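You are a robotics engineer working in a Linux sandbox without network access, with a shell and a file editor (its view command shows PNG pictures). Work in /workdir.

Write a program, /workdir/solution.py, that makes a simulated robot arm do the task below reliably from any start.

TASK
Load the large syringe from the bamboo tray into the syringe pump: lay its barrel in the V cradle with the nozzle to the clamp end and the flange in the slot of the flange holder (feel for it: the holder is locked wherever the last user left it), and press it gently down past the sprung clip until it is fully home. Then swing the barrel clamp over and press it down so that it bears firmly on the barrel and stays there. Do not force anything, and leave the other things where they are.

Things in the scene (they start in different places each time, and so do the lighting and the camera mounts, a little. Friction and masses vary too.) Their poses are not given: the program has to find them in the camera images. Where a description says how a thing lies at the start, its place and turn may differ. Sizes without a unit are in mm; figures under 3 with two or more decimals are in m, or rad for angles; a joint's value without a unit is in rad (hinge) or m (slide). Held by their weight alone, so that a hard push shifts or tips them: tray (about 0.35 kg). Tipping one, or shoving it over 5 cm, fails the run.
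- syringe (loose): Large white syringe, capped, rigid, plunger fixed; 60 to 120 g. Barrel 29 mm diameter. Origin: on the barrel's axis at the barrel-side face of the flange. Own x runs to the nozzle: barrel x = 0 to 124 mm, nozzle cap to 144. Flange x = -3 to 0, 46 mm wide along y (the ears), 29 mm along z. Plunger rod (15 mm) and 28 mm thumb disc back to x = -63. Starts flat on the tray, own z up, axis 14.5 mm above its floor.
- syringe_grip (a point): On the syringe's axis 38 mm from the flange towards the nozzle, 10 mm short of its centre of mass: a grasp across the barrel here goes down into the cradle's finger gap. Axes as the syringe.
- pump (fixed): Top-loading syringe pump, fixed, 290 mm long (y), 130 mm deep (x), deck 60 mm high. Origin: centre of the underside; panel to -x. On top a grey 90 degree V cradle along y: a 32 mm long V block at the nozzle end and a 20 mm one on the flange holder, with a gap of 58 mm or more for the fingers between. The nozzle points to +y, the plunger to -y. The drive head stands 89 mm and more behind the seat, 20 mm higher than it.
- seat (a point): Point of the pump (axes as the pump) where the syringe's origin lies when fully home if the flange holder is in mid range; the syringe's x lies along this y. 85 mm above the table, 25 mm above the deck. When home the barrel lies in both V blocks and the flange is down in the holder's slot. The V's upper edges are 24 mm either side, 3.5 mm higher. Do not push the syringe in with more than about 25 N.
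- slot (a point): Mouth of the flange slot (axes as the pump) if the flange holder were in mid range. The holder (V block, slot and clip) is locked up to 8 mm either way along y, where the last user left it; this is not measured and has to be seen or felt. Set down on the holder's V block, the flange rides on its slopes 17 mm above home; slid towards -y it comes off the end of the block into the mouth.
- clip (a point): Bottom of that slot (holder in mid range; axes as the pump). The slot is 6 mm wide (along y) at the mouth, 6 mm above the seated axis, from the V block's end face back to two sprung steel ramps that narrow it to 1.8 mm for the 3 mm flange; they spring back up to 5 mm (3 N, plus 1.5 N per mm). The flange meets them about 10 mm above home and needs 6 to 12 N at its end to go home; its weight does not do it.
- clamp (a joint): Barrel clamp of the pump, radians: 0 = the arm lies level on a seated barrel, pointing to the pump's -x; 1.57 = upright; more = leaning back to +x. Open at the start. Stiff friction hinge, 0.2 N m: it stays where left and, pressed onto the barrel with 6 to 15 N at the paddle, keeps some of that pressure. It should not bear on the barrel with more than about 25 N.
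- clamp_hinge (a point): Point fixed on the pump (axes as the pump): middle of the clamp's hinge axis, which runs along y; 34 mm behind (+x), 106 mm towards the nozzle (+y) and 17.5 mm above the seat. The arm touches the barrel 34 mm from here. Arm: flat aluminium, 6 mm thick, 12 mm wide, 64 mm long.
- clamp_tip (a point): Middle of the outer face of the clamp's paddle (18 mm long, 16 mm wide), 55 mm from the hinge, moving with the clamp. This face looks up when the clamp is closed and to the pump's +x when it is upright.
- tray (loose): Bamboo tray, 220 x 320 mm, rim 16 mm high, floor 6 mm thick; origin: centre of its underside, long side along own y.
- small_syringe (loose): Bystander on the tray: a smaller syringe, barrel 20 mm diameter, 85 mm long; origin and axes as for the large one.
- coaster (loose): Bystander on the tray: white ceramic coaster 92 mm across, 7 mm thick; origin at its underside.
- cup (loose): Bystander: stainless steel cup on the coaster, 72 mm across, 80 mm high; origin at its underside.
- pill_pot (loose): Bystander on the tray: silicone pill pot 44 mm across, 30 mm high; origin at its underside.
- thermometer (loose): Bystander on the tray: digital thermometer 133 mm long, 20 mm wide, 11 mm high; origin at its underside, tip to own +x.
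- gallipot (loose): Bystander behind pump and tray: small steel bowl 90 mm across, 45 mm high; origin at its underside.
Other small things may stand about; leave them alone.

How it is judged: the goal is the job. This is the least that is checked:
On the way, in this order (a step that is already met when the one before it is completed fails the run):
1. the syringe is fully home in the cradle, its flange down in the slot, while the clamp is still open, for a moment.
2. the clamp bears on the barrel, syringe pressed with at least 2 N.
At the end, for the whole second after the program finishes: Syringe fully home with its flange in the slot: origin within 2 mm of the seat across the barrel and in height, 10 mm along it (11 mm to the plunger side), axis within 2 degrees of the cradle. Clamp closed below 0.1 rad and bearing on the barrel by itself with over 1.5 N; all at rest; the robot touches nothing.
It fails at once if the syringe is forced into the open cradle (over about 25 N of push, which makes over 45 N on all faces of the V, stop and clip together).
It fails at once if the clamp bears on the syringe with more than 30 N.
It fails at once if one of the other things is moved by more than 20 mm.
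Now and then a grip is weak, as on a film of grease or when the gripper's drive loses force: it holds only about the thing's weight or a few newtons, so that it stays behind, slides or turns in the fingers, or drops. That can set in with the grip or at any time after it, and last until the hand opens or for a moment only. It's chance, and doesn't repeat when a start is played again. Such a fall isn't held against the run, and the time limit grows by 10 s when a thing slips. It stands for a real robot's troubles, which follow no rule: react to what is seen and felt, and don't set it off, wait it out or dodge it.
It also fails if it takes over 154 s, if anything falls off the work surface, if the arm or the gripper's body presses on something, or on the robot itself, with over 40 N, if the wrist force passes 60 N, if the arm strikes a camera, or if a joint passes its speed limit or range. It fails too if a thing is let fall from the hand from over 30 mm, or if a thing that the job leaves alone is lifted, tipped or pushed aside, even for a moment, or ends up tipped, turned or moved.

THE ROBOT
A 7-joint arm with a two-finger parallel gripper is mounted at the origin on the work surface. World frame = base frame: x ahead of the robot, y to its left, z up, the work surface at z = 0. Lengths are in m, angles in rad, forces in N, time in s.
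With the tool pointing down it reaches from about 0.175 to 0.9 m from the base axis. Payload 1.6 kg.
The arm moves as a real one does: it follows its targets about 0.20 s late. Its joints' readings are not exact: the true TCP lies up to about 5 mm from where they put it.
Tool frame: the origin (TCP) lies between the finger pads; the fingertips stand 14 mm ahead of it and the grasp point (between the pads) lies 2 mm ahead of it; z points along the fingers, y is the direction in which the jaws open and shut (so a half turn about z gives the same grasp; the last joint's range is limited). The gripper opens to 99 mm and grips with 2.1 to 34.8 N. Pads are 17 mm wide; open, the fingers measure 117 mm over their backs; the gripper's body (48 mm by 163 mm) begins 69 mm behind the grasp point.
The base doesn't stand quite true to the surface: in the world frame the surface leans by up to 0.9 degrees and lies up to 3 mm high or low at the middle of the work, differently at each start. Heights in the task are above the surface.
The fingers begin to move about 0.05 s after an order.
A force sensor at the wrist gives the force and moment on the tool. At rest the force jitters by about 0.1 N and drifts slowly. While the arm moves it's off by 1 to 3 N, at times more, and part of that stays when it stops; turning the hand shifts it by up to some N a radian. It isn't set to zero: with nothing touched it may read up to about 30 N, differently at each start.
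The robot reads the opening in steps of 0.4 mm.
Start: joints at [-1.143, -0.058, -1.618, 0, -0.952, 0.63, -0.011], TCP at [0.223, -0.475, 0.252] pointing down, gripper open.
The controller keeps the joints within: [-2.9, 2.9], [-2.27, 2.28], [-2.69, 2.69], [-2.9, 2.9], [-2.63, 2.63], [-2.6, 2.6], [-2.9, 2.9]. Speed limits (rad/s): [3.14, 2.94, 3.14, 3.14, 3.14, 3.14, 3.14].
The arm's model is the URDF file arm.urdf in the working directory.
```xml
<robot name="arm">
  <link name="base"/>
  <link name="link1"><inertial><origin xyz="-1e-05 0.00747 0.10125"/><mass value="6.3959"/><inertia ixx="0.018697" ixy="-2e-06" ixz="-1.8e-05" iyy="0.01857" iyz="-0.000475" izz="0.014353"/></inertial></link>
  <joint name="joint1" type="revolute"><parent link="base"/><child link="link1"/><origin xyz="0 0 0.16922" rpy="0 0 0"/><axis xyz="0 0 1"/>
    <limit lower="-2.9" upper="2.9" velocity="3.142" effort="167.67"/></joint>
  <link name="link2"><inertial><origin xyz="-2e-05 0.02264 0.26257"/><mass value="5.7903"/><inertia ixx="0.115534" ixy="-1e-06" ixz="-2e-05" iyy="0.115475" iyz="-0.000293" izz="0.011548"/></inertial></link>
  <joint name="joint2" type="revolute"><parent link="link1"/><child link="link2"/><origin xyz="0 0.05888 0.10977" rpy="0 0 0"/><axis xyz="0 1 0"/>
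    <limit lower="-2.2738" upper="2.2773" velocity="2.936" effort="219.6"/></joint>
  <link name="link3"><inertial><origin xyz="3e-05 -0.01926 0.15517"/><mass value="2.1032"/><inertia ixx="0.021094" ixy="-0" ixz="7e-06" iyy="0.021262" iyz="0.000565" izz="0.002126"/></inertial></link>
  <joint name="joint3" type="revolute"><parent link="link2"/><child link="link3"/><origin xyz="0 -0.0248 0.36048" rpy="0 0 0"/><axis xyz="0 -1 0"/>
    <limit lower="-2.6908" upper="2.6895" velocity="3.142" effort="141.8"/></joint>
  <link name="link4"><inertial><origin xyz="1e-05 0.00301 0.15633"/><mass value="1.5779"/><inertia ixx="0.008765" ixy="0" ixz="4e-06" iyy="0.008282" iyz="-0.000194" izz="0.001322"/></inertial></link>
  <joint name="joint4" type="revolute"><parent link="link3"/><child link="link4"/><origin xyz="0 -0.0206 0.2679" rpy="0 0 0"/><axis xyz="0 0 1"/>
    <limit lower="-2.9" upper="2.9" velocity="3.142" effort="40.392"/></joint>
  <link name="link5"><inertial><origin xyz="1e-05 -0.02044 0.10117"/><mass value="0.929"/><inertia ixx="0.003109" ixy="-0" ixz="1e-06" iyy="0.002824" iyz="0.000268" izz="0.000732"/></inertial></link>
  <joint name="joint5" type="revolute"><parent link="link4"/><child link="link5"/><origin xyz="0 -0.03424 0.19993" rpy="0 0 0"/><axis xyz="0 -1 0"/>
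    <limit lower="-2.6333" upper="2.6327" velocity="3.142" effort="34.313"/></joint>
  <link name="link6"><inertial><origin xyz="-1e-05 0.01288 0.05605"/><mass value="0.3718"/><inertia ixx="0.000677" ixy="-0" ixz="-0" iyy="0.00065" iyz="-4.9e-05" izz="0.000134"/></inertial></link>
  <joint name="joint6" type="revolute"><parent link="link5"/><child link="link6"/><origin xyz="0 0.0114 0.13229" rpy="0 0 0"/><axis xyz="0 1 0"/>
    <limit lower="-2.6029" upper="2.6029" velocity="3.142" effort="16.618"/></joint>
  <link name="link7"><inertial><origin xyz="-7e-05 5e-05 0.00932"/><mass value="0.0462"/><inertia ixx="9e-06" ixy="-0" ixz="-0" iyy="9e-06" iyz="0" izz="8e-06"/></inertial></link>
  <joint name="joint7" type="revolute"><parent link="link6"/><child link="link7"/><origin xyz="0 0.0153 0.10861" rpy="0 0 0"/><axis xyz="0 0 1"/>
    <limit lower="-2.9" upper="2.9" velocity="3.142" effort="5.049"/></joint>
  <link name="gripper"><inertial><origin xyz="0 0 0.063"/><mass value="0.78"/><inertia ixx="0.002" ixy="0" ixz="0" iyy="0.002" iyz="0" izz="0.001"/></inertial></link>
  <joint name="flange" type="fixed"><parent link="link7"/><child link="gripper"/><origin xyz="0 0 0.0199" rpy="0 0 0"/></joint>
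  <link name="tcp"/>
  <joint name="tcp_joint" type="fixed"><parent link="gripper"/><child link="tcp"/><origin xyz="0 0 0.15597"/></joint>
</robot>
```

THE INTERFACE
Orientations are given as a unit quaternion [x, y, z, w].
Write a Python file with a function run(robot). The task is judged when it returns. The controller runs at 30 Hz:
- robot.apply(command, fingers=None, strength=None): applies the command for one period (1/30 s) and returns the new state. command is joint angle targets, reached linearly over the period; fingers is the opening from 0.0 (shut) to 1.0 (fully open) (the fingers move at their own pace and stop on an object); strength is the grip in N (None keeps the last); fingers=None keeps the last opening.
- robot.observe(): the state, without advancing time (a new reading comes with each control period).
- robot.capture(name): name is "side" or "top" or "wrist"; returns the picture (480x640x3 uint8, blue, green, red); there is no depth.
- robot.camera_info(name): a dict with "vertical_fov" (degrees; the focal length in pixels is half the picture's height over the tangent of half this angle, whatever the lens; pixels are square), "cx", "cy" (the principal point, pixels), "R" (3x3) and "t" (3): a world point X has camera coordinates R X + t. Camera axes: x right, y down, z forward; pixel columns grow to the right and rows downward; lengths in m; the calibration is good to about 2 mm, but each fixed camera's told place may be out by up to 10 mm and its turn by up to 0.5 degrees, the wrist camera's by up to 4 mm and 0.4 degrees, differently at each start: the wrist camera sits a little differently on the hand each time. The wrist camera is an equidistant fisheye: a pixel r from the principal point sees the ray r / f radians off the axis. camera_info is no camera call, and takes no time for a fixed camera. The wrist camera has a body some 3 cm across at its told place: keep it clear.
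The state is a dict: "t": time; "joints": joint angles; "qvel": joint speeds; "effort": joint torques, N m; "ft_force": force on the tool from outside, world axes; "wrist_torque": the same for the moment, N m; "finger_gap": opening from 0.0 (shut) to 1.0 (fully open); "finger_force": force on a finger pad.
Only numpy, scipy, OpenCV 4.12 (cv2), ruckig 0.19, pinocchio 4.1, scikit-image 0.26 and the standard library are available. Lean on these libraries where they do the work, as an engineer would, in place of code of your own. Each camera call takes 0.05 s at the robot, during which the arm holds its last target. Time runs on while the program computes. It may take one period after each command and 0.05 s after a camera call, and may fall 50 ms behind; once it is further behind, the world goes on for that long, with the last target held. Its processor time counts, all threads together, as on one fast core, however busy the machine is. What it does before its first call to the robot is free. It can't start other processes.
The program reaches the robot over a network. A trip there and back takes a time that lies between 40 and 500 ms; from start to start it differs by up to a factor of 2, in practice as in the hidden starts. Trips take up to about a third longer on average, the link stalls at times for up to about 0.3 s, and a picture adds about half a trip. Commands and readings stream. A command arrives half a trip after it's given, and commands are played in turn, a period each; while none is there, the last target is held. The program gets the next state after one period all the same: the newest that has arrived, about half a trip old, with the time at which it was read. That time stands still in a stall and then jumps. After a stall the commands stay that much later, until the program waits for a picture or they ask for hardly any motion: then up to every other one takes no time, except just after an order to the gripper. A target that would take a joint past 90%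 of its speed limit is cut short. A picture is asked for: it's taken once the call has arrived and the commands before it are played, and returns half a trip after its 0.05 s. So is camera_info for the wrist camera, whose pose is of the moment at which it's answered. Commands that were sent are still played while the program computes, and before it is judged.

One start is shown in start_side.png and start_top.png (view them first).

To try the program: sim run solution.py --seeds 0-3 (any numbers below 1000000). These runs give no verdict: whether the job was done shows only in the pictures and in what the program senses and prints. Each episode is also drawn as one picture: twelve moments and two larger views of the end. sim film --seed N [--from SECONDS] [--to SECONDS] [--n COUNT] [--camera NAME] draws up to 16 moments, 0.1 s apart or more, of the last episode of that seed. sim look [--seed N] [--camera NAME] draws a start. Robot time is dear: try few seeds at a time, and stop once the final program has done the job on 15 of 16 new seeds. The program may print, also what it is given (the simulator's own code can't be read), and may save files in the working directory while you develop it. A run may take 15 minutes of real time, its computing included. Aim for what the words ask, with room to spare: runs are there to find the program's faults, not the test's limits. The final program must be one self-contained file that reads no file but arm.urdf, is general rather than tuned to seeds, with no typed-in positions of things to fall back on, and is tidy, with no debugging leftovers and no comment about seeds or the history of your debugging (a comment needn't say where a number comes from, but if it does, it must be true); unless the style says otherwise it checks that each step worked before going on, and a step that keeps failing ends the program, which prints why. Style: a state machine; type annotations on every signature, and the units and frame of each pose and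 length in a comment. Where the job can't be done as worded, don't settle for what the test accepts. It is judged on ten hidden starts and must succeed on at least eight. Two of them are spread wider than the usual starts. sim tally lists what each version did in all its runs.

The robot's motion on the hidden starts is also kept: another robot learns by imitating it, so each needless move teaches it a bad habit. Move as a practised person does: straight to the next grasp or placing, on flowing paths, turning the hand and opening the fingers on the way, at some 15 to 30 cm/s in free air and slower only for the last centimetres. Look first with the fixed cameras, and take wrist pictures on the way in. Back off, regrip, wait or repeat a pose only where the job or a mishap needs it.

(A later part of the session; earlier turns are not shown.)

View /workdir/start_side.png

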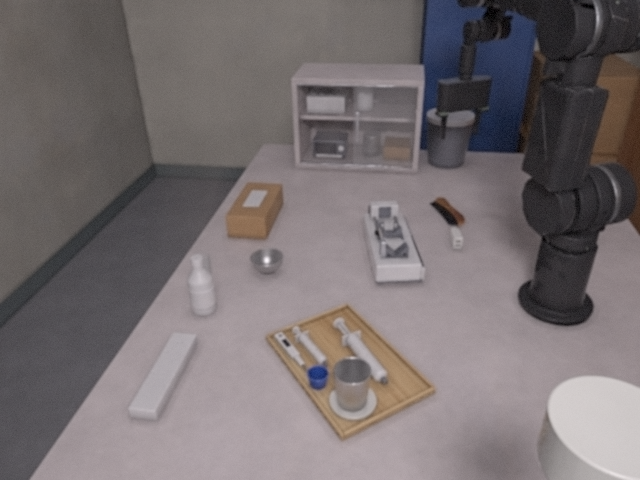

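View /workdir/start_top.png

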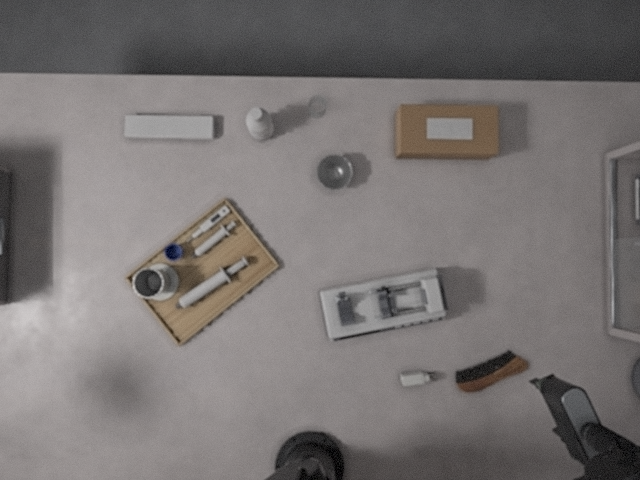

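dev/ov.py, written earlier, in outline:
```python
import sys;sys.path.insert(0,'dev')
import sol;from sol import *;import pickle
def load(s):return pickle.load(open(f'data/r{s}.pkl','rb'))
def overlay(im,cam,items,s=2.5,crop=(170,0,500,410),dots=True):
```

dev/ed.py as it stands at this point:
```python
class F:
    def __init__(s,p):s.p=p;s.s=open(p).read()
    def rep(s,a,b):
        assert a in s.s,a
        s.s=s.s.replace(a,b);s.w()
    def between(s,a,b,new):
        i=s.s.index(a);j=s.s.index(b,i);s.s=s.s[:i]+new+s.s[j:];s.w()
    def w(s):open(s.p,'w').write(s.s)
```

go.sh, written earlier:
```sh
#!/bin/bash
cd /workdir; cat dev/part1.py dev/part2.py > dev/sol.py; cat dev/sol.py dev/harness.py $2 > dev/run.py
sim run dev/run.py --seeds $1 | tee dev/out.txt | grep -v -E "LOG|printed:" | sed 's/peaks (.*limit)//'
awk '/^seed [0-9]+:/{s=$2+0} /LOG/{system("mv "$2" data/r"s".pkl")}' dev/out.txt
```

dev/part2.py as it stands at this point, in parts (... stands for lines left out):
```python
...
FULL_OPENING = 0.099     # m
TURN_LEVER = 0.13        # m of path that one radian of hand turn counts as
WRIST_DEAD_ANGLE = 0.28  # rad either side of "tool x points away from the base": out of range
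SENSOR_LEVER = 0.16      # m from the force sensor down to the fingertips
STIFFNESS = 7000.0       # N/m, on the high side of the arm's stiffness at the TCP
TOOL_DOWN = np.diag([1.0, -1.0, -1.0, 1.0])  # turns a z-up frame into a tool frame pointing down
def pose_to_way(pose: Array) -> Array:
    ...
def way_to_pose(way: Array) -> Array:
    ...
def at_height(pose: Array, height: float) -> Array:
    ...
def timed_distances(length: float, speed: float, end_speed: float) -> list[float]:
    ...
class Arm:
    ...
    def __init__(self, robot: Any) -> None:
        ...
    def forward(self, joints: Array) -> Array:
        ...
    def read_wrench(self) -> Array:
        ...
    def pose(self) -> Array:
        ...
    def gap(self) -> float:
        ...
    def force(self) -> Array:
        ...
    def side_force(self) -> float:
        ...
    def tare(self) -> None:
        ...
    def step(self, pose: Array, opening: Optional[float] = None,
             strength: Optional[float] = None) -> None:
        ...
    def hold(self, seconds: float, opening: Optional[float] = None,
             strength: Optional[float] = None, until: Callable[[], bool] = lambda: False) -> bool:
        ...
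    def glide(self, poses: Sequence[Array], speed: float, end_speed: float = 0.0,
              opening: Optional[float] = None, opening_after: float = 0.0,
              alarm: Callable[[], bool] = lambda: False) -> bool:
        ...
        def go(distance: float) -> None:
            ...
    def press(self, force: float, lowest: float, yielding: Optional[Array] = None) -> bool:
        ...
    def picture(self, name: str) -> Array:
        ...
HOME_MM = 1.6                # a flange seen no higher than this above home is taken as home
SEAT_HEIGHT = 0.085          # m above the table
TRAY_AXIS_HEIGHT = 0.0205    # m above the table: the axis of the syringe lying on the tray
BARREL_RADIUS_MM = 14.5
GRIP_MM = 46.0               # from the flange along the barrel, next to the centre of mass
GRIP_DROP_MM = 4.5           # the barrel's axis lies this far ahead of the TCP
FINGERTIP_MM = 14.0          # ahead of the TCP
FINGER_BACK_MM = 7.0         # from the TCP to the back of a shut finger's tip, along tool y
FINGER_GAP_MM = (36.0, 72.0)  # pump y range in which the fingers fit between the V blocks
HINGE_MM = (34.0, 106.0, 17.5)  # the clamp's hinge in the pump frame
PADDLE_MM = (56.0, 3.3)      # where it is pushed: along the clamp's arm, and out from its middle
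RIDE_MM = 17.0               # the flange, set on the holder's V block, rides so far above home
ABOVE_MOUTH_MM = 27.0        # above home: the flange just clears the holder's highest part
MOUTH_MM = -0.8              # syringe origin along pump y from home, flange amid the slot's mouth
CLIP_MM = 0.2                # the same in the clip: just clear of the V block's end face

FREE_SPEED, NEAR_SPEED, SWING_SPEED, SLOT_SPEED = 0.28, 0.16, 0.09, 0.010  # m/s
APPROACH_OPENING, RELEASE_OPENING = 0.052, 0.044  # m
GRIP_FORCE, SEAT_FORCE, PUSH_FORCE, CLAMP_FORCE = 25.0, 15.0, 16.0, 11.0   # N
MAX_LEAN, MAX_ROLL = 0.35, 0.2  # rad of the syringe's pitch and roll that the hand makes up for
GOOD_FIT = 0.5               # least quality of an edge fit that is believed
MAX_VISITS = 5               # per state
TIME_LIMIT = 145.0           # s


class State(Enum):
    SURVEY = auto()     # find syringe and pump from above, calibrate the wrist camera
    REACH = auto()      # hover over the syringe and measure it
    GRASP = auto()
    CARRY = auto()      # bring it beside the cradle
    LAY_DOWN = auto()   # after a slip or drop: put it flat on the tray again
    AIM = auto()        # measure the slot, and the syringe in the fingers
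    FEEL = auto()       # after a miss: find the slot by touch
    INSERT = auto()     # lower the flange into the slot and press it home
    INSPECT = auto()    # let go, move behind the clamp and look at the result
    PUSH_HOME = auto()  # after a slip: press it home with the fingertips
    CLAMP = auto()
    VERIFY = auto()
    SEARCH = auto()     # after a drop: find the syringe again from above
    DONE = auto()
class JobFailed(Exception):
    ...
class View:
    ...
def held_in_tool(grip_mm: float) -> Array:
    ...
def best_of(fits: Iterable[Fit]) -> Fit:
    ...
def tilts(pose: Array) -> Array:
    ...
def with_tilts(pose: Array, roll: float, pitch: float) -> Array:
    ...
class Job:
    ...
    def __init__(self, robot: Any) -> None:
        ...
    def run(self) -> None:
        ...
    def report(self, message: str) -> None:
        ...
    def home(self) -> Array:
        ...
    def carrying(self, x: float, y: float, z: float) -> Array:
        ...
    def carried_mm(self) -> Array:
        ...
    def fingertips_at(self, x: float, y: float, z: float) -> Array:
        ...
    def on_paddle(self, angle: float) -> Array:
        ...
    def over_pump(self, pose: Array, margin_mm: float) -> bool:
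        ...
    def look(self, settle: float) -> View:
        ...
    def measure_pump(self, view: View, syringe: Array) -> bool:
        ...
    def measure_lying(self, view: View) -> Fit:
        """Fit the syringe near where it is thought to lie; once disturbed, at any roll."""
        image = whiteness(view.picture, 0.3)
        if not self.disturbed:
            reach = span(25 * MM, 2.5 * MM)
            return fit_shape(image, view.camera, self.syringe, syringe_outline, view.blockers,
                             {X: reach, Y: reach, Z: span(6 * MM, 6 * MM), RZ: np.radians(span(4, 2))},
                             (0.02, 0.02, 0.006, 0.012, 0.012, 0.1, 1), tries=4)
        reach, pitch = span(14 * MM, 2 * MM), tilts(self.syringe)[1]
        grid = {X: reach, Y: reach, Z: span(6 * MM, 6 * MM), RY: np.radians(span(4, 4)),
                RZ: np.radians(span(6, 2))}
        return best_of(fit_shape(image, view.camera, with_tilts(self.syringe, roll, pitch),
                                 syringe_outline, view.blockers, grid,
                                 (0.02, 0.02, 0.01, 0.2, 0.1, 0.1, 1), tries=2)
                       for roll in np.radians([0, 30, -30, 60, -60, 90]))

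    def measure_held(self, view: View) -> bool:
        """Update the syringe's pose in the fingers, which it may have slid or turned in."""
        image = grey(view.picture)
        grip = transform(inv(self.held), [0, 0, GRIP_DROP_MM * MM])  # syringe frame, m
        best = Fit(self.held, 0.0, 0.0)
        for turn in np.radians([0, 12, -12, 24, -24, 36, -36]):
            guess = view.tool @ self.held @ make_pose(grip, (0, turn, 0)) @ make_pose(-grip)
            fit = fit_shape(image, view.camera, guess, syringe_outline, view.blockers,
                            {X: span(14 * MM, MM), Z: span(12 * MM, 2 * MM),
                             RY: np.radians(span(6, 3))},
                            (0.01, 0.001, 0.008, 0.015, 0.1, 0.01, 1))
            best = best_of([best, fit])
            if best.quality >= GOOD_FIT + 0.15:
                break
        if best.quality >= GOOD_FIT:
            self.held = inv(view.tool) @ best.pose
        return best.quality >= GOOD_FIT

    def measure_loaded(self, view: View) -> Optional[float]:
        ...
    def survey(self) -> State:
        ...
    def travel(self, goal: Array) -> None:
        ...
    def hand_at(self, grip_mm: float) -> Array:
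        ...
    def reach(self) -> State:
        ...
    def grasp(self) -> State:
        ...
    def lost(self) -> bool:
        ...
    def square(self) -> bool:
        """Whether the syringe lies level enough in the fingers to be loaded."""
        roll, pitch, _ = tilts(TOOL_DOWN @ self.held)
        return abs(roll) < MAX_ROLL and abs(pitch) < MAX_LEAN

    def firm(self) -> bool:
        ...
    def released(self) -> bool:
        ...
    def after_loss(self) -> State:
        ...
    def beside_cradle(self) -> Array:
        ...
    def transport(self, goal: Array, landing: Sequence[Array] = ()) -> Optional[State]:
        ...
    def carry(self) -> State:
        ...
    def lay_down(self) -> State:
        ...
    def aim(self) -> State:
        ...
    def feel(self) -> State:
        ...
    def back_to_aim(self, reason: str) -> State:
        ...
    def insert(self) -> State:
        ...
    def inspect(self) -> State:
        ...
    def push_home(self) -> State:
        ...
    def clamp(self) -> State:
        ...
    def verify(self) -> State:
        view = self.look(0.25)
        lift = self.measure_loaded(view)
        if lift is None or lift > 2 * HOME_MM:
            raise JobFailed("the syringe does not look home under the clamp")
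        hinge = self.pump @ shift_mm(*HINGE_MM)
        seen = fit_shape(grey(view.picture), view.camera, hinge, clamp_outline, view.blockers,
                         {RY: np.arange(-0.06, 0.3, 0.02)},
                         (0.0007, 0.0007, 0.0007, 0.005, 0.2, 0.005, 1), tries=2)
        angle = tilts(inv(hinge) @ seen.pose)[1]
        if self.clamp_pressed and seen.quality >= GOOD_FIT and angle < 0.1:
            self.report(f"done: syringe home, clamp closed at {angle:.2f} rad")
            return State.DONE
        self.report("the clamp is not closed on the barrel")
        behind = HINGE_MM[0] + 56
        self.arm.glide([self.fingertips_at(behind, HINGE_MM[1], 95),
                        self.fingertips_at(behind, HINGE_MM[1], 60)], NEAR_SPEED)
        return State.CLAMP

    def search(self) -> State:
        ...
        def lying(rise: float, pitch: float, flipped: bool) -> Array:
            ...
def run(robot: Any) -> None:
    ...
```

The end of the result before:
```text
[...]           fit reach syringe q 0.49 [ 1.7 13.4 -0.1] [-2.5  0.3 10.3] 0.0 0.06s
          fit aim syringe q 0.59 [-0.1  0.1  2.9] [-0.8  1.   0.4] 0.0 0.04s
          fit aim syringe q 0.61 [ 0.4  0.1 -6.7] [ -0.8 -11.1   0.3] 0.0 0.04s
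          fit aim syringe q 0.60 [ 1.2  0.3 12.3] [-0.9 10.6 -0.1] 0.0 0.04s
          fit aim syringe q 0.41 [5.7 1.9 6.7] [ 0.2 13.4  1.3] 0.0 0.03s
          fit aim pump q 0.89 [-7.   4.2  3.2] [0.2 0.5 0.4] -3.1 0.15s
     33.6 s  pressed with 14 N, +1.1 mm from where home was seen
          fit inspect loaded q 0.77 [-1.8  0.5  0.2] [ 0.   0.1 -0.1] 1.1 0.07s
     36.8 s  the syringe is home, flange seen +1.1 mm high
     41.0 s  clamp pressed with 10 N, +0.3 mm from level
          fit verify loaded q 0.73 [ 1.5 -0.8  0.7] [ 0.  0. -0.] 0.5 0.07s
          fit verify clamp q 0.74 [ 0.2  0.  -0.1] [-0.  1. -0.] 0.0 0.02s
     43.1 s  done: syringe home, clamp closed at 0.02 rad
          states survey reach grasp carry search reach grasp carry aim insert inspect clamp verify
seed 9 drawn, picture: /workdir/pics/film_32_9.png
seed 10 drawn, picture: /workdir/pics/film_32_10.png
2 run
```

```bash
cd /workdir; cat > dev/ov2.py <<'E'
from ov import *
ims=[]
for a in sys.argv[1:]:
    s,st,*k=a.split(':');d=load(s);pic=sorted({f['pic'] for f in d['fits'] if f['state']==st})[int(k[0]) if k else 0];F={}
    for f in d['fits']:
        if f['pic']==pic and (f['shape'] not in F or f['fit']['quality']>F[f['shape']]['fit']['quality']):F[f['shape']]=f
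    F=list(F.values());cam=Camera(**F[0]['cam']);c=int(np.clip(np.mean([cam.project(f['fit']['pose'][:3,3])[0] for f in F]),130,510))
    ims.append(overlay(d['pics'][pic][1],cam,[(partial(getattr(sol,f['shape']),**f.get('kw',{})),f['fit']['pose'],f['fit']['travel'],f['bl']) for f in F],s=2.3,crop=(c-130,0,c+130,410)))
while len(ims)%3:ims.append(ims[0]*0)
cv2.imwrite('dev/m.png',np.vstack([np.hstack(ims[i:i+3]) for i in range(0,len(ims),3)]))
E
python dev/ov2.py 10:search 10:reach:1 10:aim 10:inspect 10:verify 9:aim
```

View /workdir/dev/m.png

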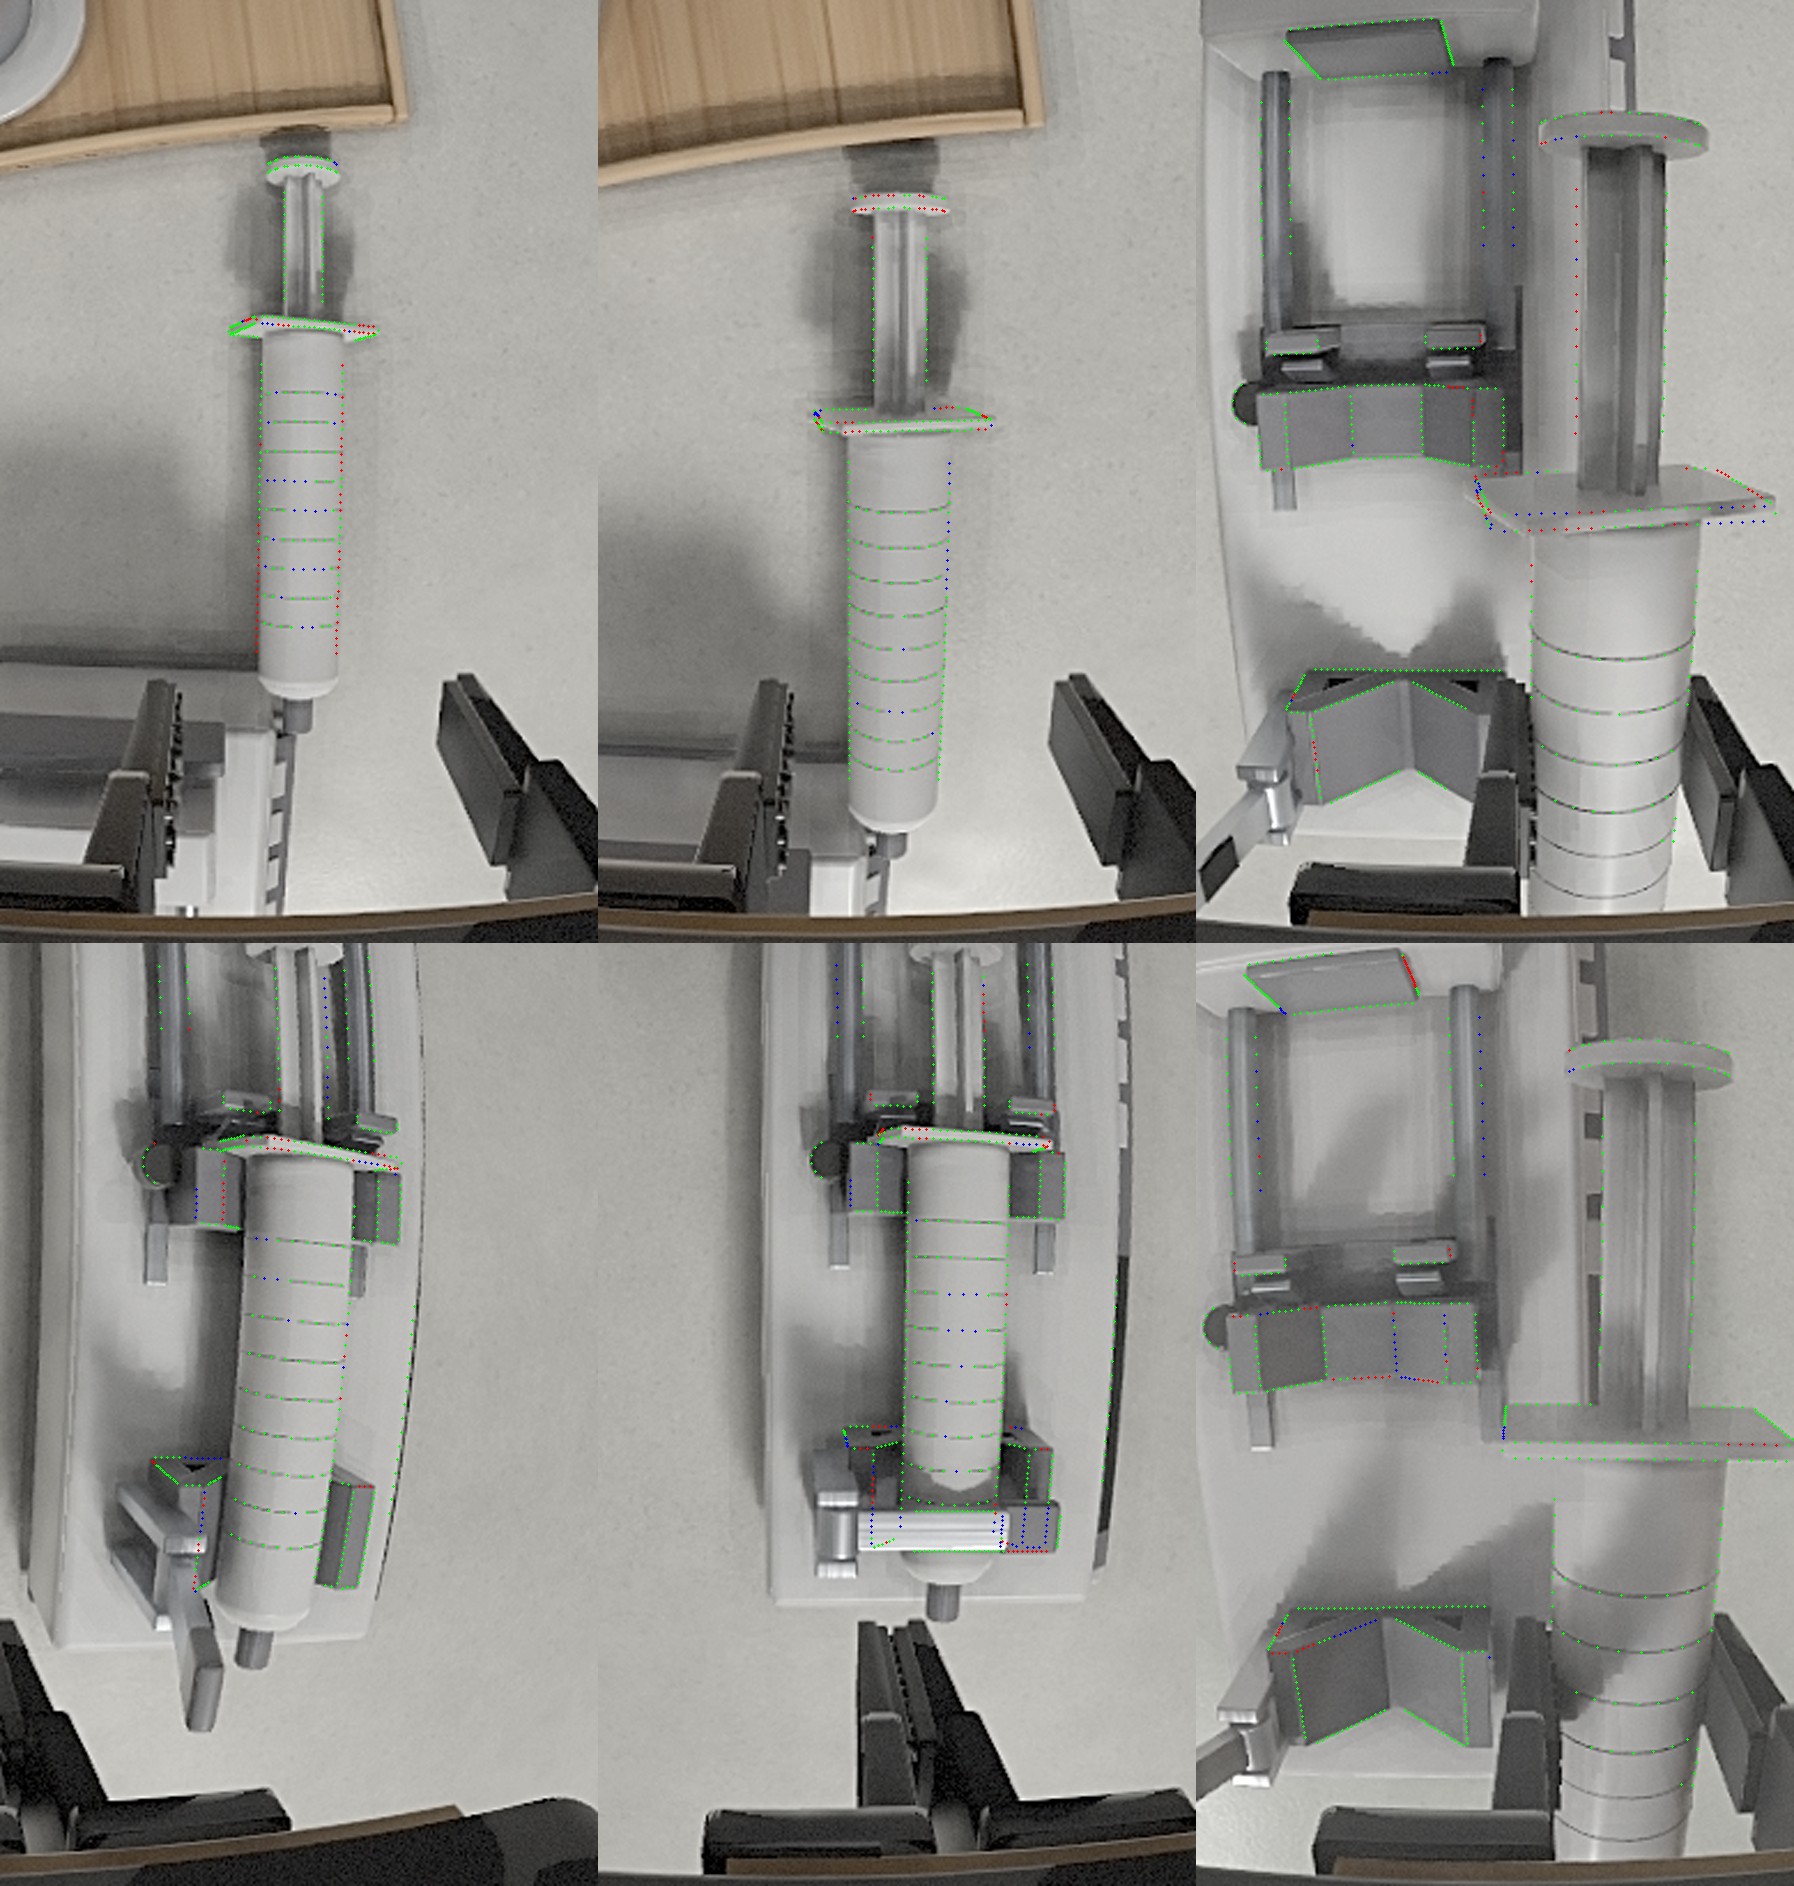

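```bash
cd /workdir; python - <<'E'
import sys,re;sys.path.insert(0,'dev')
from ed import F
f=F('dev/part2.py')
f.rep("""RY: np.radians(span(4, 4)),
                RZ: np.radians(span(6, 2))}""","""RX: np.radians(span(10, 10)),
                RY: np.radians(span(4, 4)), RZ: np.radians(span(6, 2))}""")
f.rep("(0.02, 0.02, 0.01, 0.2, 0.1, 0.1, 1), tries=2)\n                       for roll in np.radians([0, 30, -30, 60, -60, 90]))","(0.02, 0.02, 0.01, 0.2, 0.1, 0.1, 1), tries=2)\n                       for roll in np.radians([0, 20, -20, 40, -40, 65, -65, 90]))")
f.between("        best = Fit(self.held, 0.0, 0.0)","        if best.quality >= GOOD_FIT:\n            self.held",'''        grid = {X: span(14 * MM, MM), Z: span(12 * MM, 2 * MM), RY: np.radians(span(6, 3))}

        def fit(roll: float, pitch: float, roll_spread: float) -> Fit:
            turn = make_pose(grip, (0, pitch, 0)) @ make_pose(-grip) @ make_pose(rotvec=(roll, 0, 0))
            return fit_shape(image, view.camera, view.tool @ self.held @ turn, syringe_outline,
                             view.blockers, grid, (0.01, 0.001, 0.008, roll_spread, 0.1, 0.01, 1),
                             tries=2)

        best = fit(0, 0, 0.015)
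        if best.quality < CLEAN_FIT:
            best = best_of(fit(roll, pitch, 0.15) for roll in np.radians([0, 14, -14])
                           for pitch in np.radians(span(36, 12)))
''')
f.rep("MAX_LEAN, MAX_ROLL = 0.35, 0.2  # rad of the syringe's pitch and roll that the hand makes up for\n","MAX_LEAN = 0.35              # rad of the syringe's pitch or roll that the hand makes up for\nCLEAN_FIT = 0.72             # quality of an edge fit that needs no second opinion\n")
f.rep("abs(roll) < MAX_ROLL and abs(pitch) < MAX_LEAN","max(abs(roll), abs(pitch)) < MAX_LEAN")
f.rep("seen.quality >= GOOD_FIT and angle < 0.1:","seen.quality >= 0.35 and angle < 0.1:")
E
cat > dev/inj_miss.py <<'E'

def before(job,n,w):
    if n=='insert' and [m[0] for m in w.marks].count('insert')==1:
        e=4 if job.slide_mm>0 else -3.5;job.slide_mm+=e;print('      injected slide error',e)
E
dev/go.sh 7,9 dev/inj_miss.py || true
```

```text
seed 7: ran (33.91 s, 0.47 s of it while the program computed)
  : {'wrist_N': 17.5, 'joint_speed': 0.26}
          fit survey open_fingers q 0.98 [-0.4  1.1  1.7] [-0.  -0.  -0.1] 0.0 0.03s
          fit reach syringe q 0.86 [ 0.9 -2.1  1.7] [-0.  -0.6  0.4] 0.0 0.08s
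          fit aim syringe q 0.91 [-0.7  0.5  1.5] [-0.4 -0.   0.1] 0.0 0.03s
          fit aim pump q 0.88 [ 0.8  3.2 -2.4] [ 0.7 -0.2 -0.5] 4.0 0.16s
          injected slide error 4
     22.6 s  pressed with 14 N, +1.2 mm from where home was seen
          fit inspect loaded q 0.74 [-2.2 -2.1 -0.1] [0.1 0.1 0.1] -0.2 0.06s
     26.0 s  the syringe is home, flange seen -0.2 mm high
     30.1 s  clamp pressed with 11 N, +0.3 mm from level
          fit verify loaded q 0.70 [ 1.3 -0.6  0.8] [ 0.  -0.1 -0. ] -0.5 0.08s
          fit verify clamp q 0.79 [1.3 2.  0.2] [-0.   4.7 -0.2] 0.0 0.02s
     32.3 s  done: syringe home, clamp closed at 0.08 rad
          states survey reach grasp carry aim insert inspect clamp verify
seed 9: ran (52.63 s, 2.8 s of it while the program computed)
  : {'wrist_N': 22.98, 'joint_speed': 0.24}
          fit survey open_fingers q 0.80 [-0.5 -1.6  2. ] [ 0. -0.  0.] 0.0 0.02s
          fit reach syringe q 0.86 [-0.3 12.4 -1.8] [0.1 0.4 0.2] 0.0 0.08s
          fit aim syringe q 0.90 [-0.2  0.5  1.2] [0.2 0.4 0. ] 0.0 0.03s
          fit aim pump q 0.75 [3.4 4.3 3. ] [-0.4  0.2  1.9] -7.3 0.14s
          injected slide error -3.5
     15.1 s  pressed with 3 N, +9.0 mm from where home was seen
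          fit inspect loaded q 0.40 [-0.9  0.9  1.5] [-0.   0.2 -0. ] 4.2 0.07s
     18.2 s  the flange is not in the slot
          fit search syringe q 0.51 [ 51.3 -30.3   1.3] [-0.6  0.2  8.4] 0.0 0.12s
          fit search syringe q 0.51 [ 32.2  10.6 -27.9] [-18.6  -0.8   6.9] 0.0 0.13s
          fit search syringe q 0.56 [ 16.2 -24.5  33.1] [-5.5  7.8  5.8] 0.0 0.11s
          fit search syringe q 0.51 [42.7 27.6 -4.2] [ -3.7 -13.7   6.9] 0.0 0.12s
          fit search syringe q 0.63 [ 39.4 -23.8  -8.2] [ 0.3 13.4  7.2] 0.0 0.14s
          fit search syringe q 0.35 [-77.2 -24.9 -21.8] [28.1 17.6  3.3] 0.0 0.14s
          fit search syringe q 0.92 [ 24.  -20.4  28.7] [0.  9.7 7.5] 0.0 0.13s
          fit search syringe q 0.39 [ -2.1 -10.1   1.5] [-0.1 15.8  6.7] 0.0 0.13s
          fit search syringe q 0.92 [ 17.8 -18.1   3.7] [0.  9.7 7.5] 0.0 0.14s
          fit search syringe q 0.34 [-1.8  0.4 10.7] [ 4.8 -9.9 -7.2] 0.0 0.13s
          fit search syringe q 0.92 [ 17.1 -19.    7.3] [-1.  -7.5  7.4] 0.0 0.14s
          fit search syringe q 0.33 [  8.2  -9.9 -14.6] [ 3.4 -4.5  7.8] 0.0 0.12s
          fit search syringe q 0.68 [ 23.9 -18.8   5. ] [ 1.  21.1  7.6] 0.0 0.12s
          fit search syringe q 0.34 [-14.   -1.3  18.6] [-3.  -8.4 -4.2] 0.0 0.13s
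          fit reach syringe q 0.92 [0.2 0.8 0.4] [ 1.3  0.3 -0.1] 0.0 0.16s
          fit reach syringe q 0.89 [0.2 0.9 0.1] [-17.2   0.3  -0.1] 0.0 0.16s
          fit reach syringe q 0.88 [0.2 0.5 0.7] [18.6  0.3 -0. ] 0.0 0.16s
          fit reach syringe q 0.75 [ 3.9 -6.5 -9.2] [ 2.1 -5.9  4.8] 0.0 0.14s
          fit reach syringe q 0.77 [0.2 0.5 0.3] [-14.   -0.3  -0.2] 0.0 0.16s
          fit reach syringe q 0.77 [ 0.1 -0.2 -1.1] [16.  -0.6  1.2] 0.0 0.15s
          fit reach syringe q 0.74 [0.1 1.1 0.6] [-18.9  -0.2  -1.9] 0.0 0.17s
          fit reach syringe q 0.76 [ 0.1 -0.8 -1. ] [ 5.4 -0.2  1.7] 0.0 0.12s
          fit aim syringe q 0.91 [0.2 0.7 1.3] [-0.8  0.1 -0.2] 0.0 0.03s
          fit aim pump q 0.77 [0.1 0.1 0.5] [-0.1  0.1  0. ] -7.2 0.08s
     41.8 s  pressed with 14 N, -0.4 mm from where home was seen
          fit inspect loaded q 0.79 [-1.4  1.2  0.2] [-0.   0.2  0. ] -0.1 0.08s
     45.0 s  the syringe is home, flange seen -0.1 mm high
     49.0 s  clamp pressed with 12 N, -0.4 mm from level
          fit verify loaded q 0.70 [ 1.2 -1.4 -0.2] [-0.1  0.   0. ] 0.5 0.07s
          fit verify clamp q 0.81 [ 0.8 -0.4 -0.4] [ 0.   2.6 -0.1] 0.0 0.02s
     51.0 s  done: syringe home, clamp closed at 0.05 rad
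          states survey reach grasp carry aim insert inspect search reach grasp carry aim insert inspect clamp verify
seed 7 drawn, picture: /workdir/pics/film_34_7.png
seed 9 drawn, picture: /workdir/pics/film_34_9.png
2 run
```

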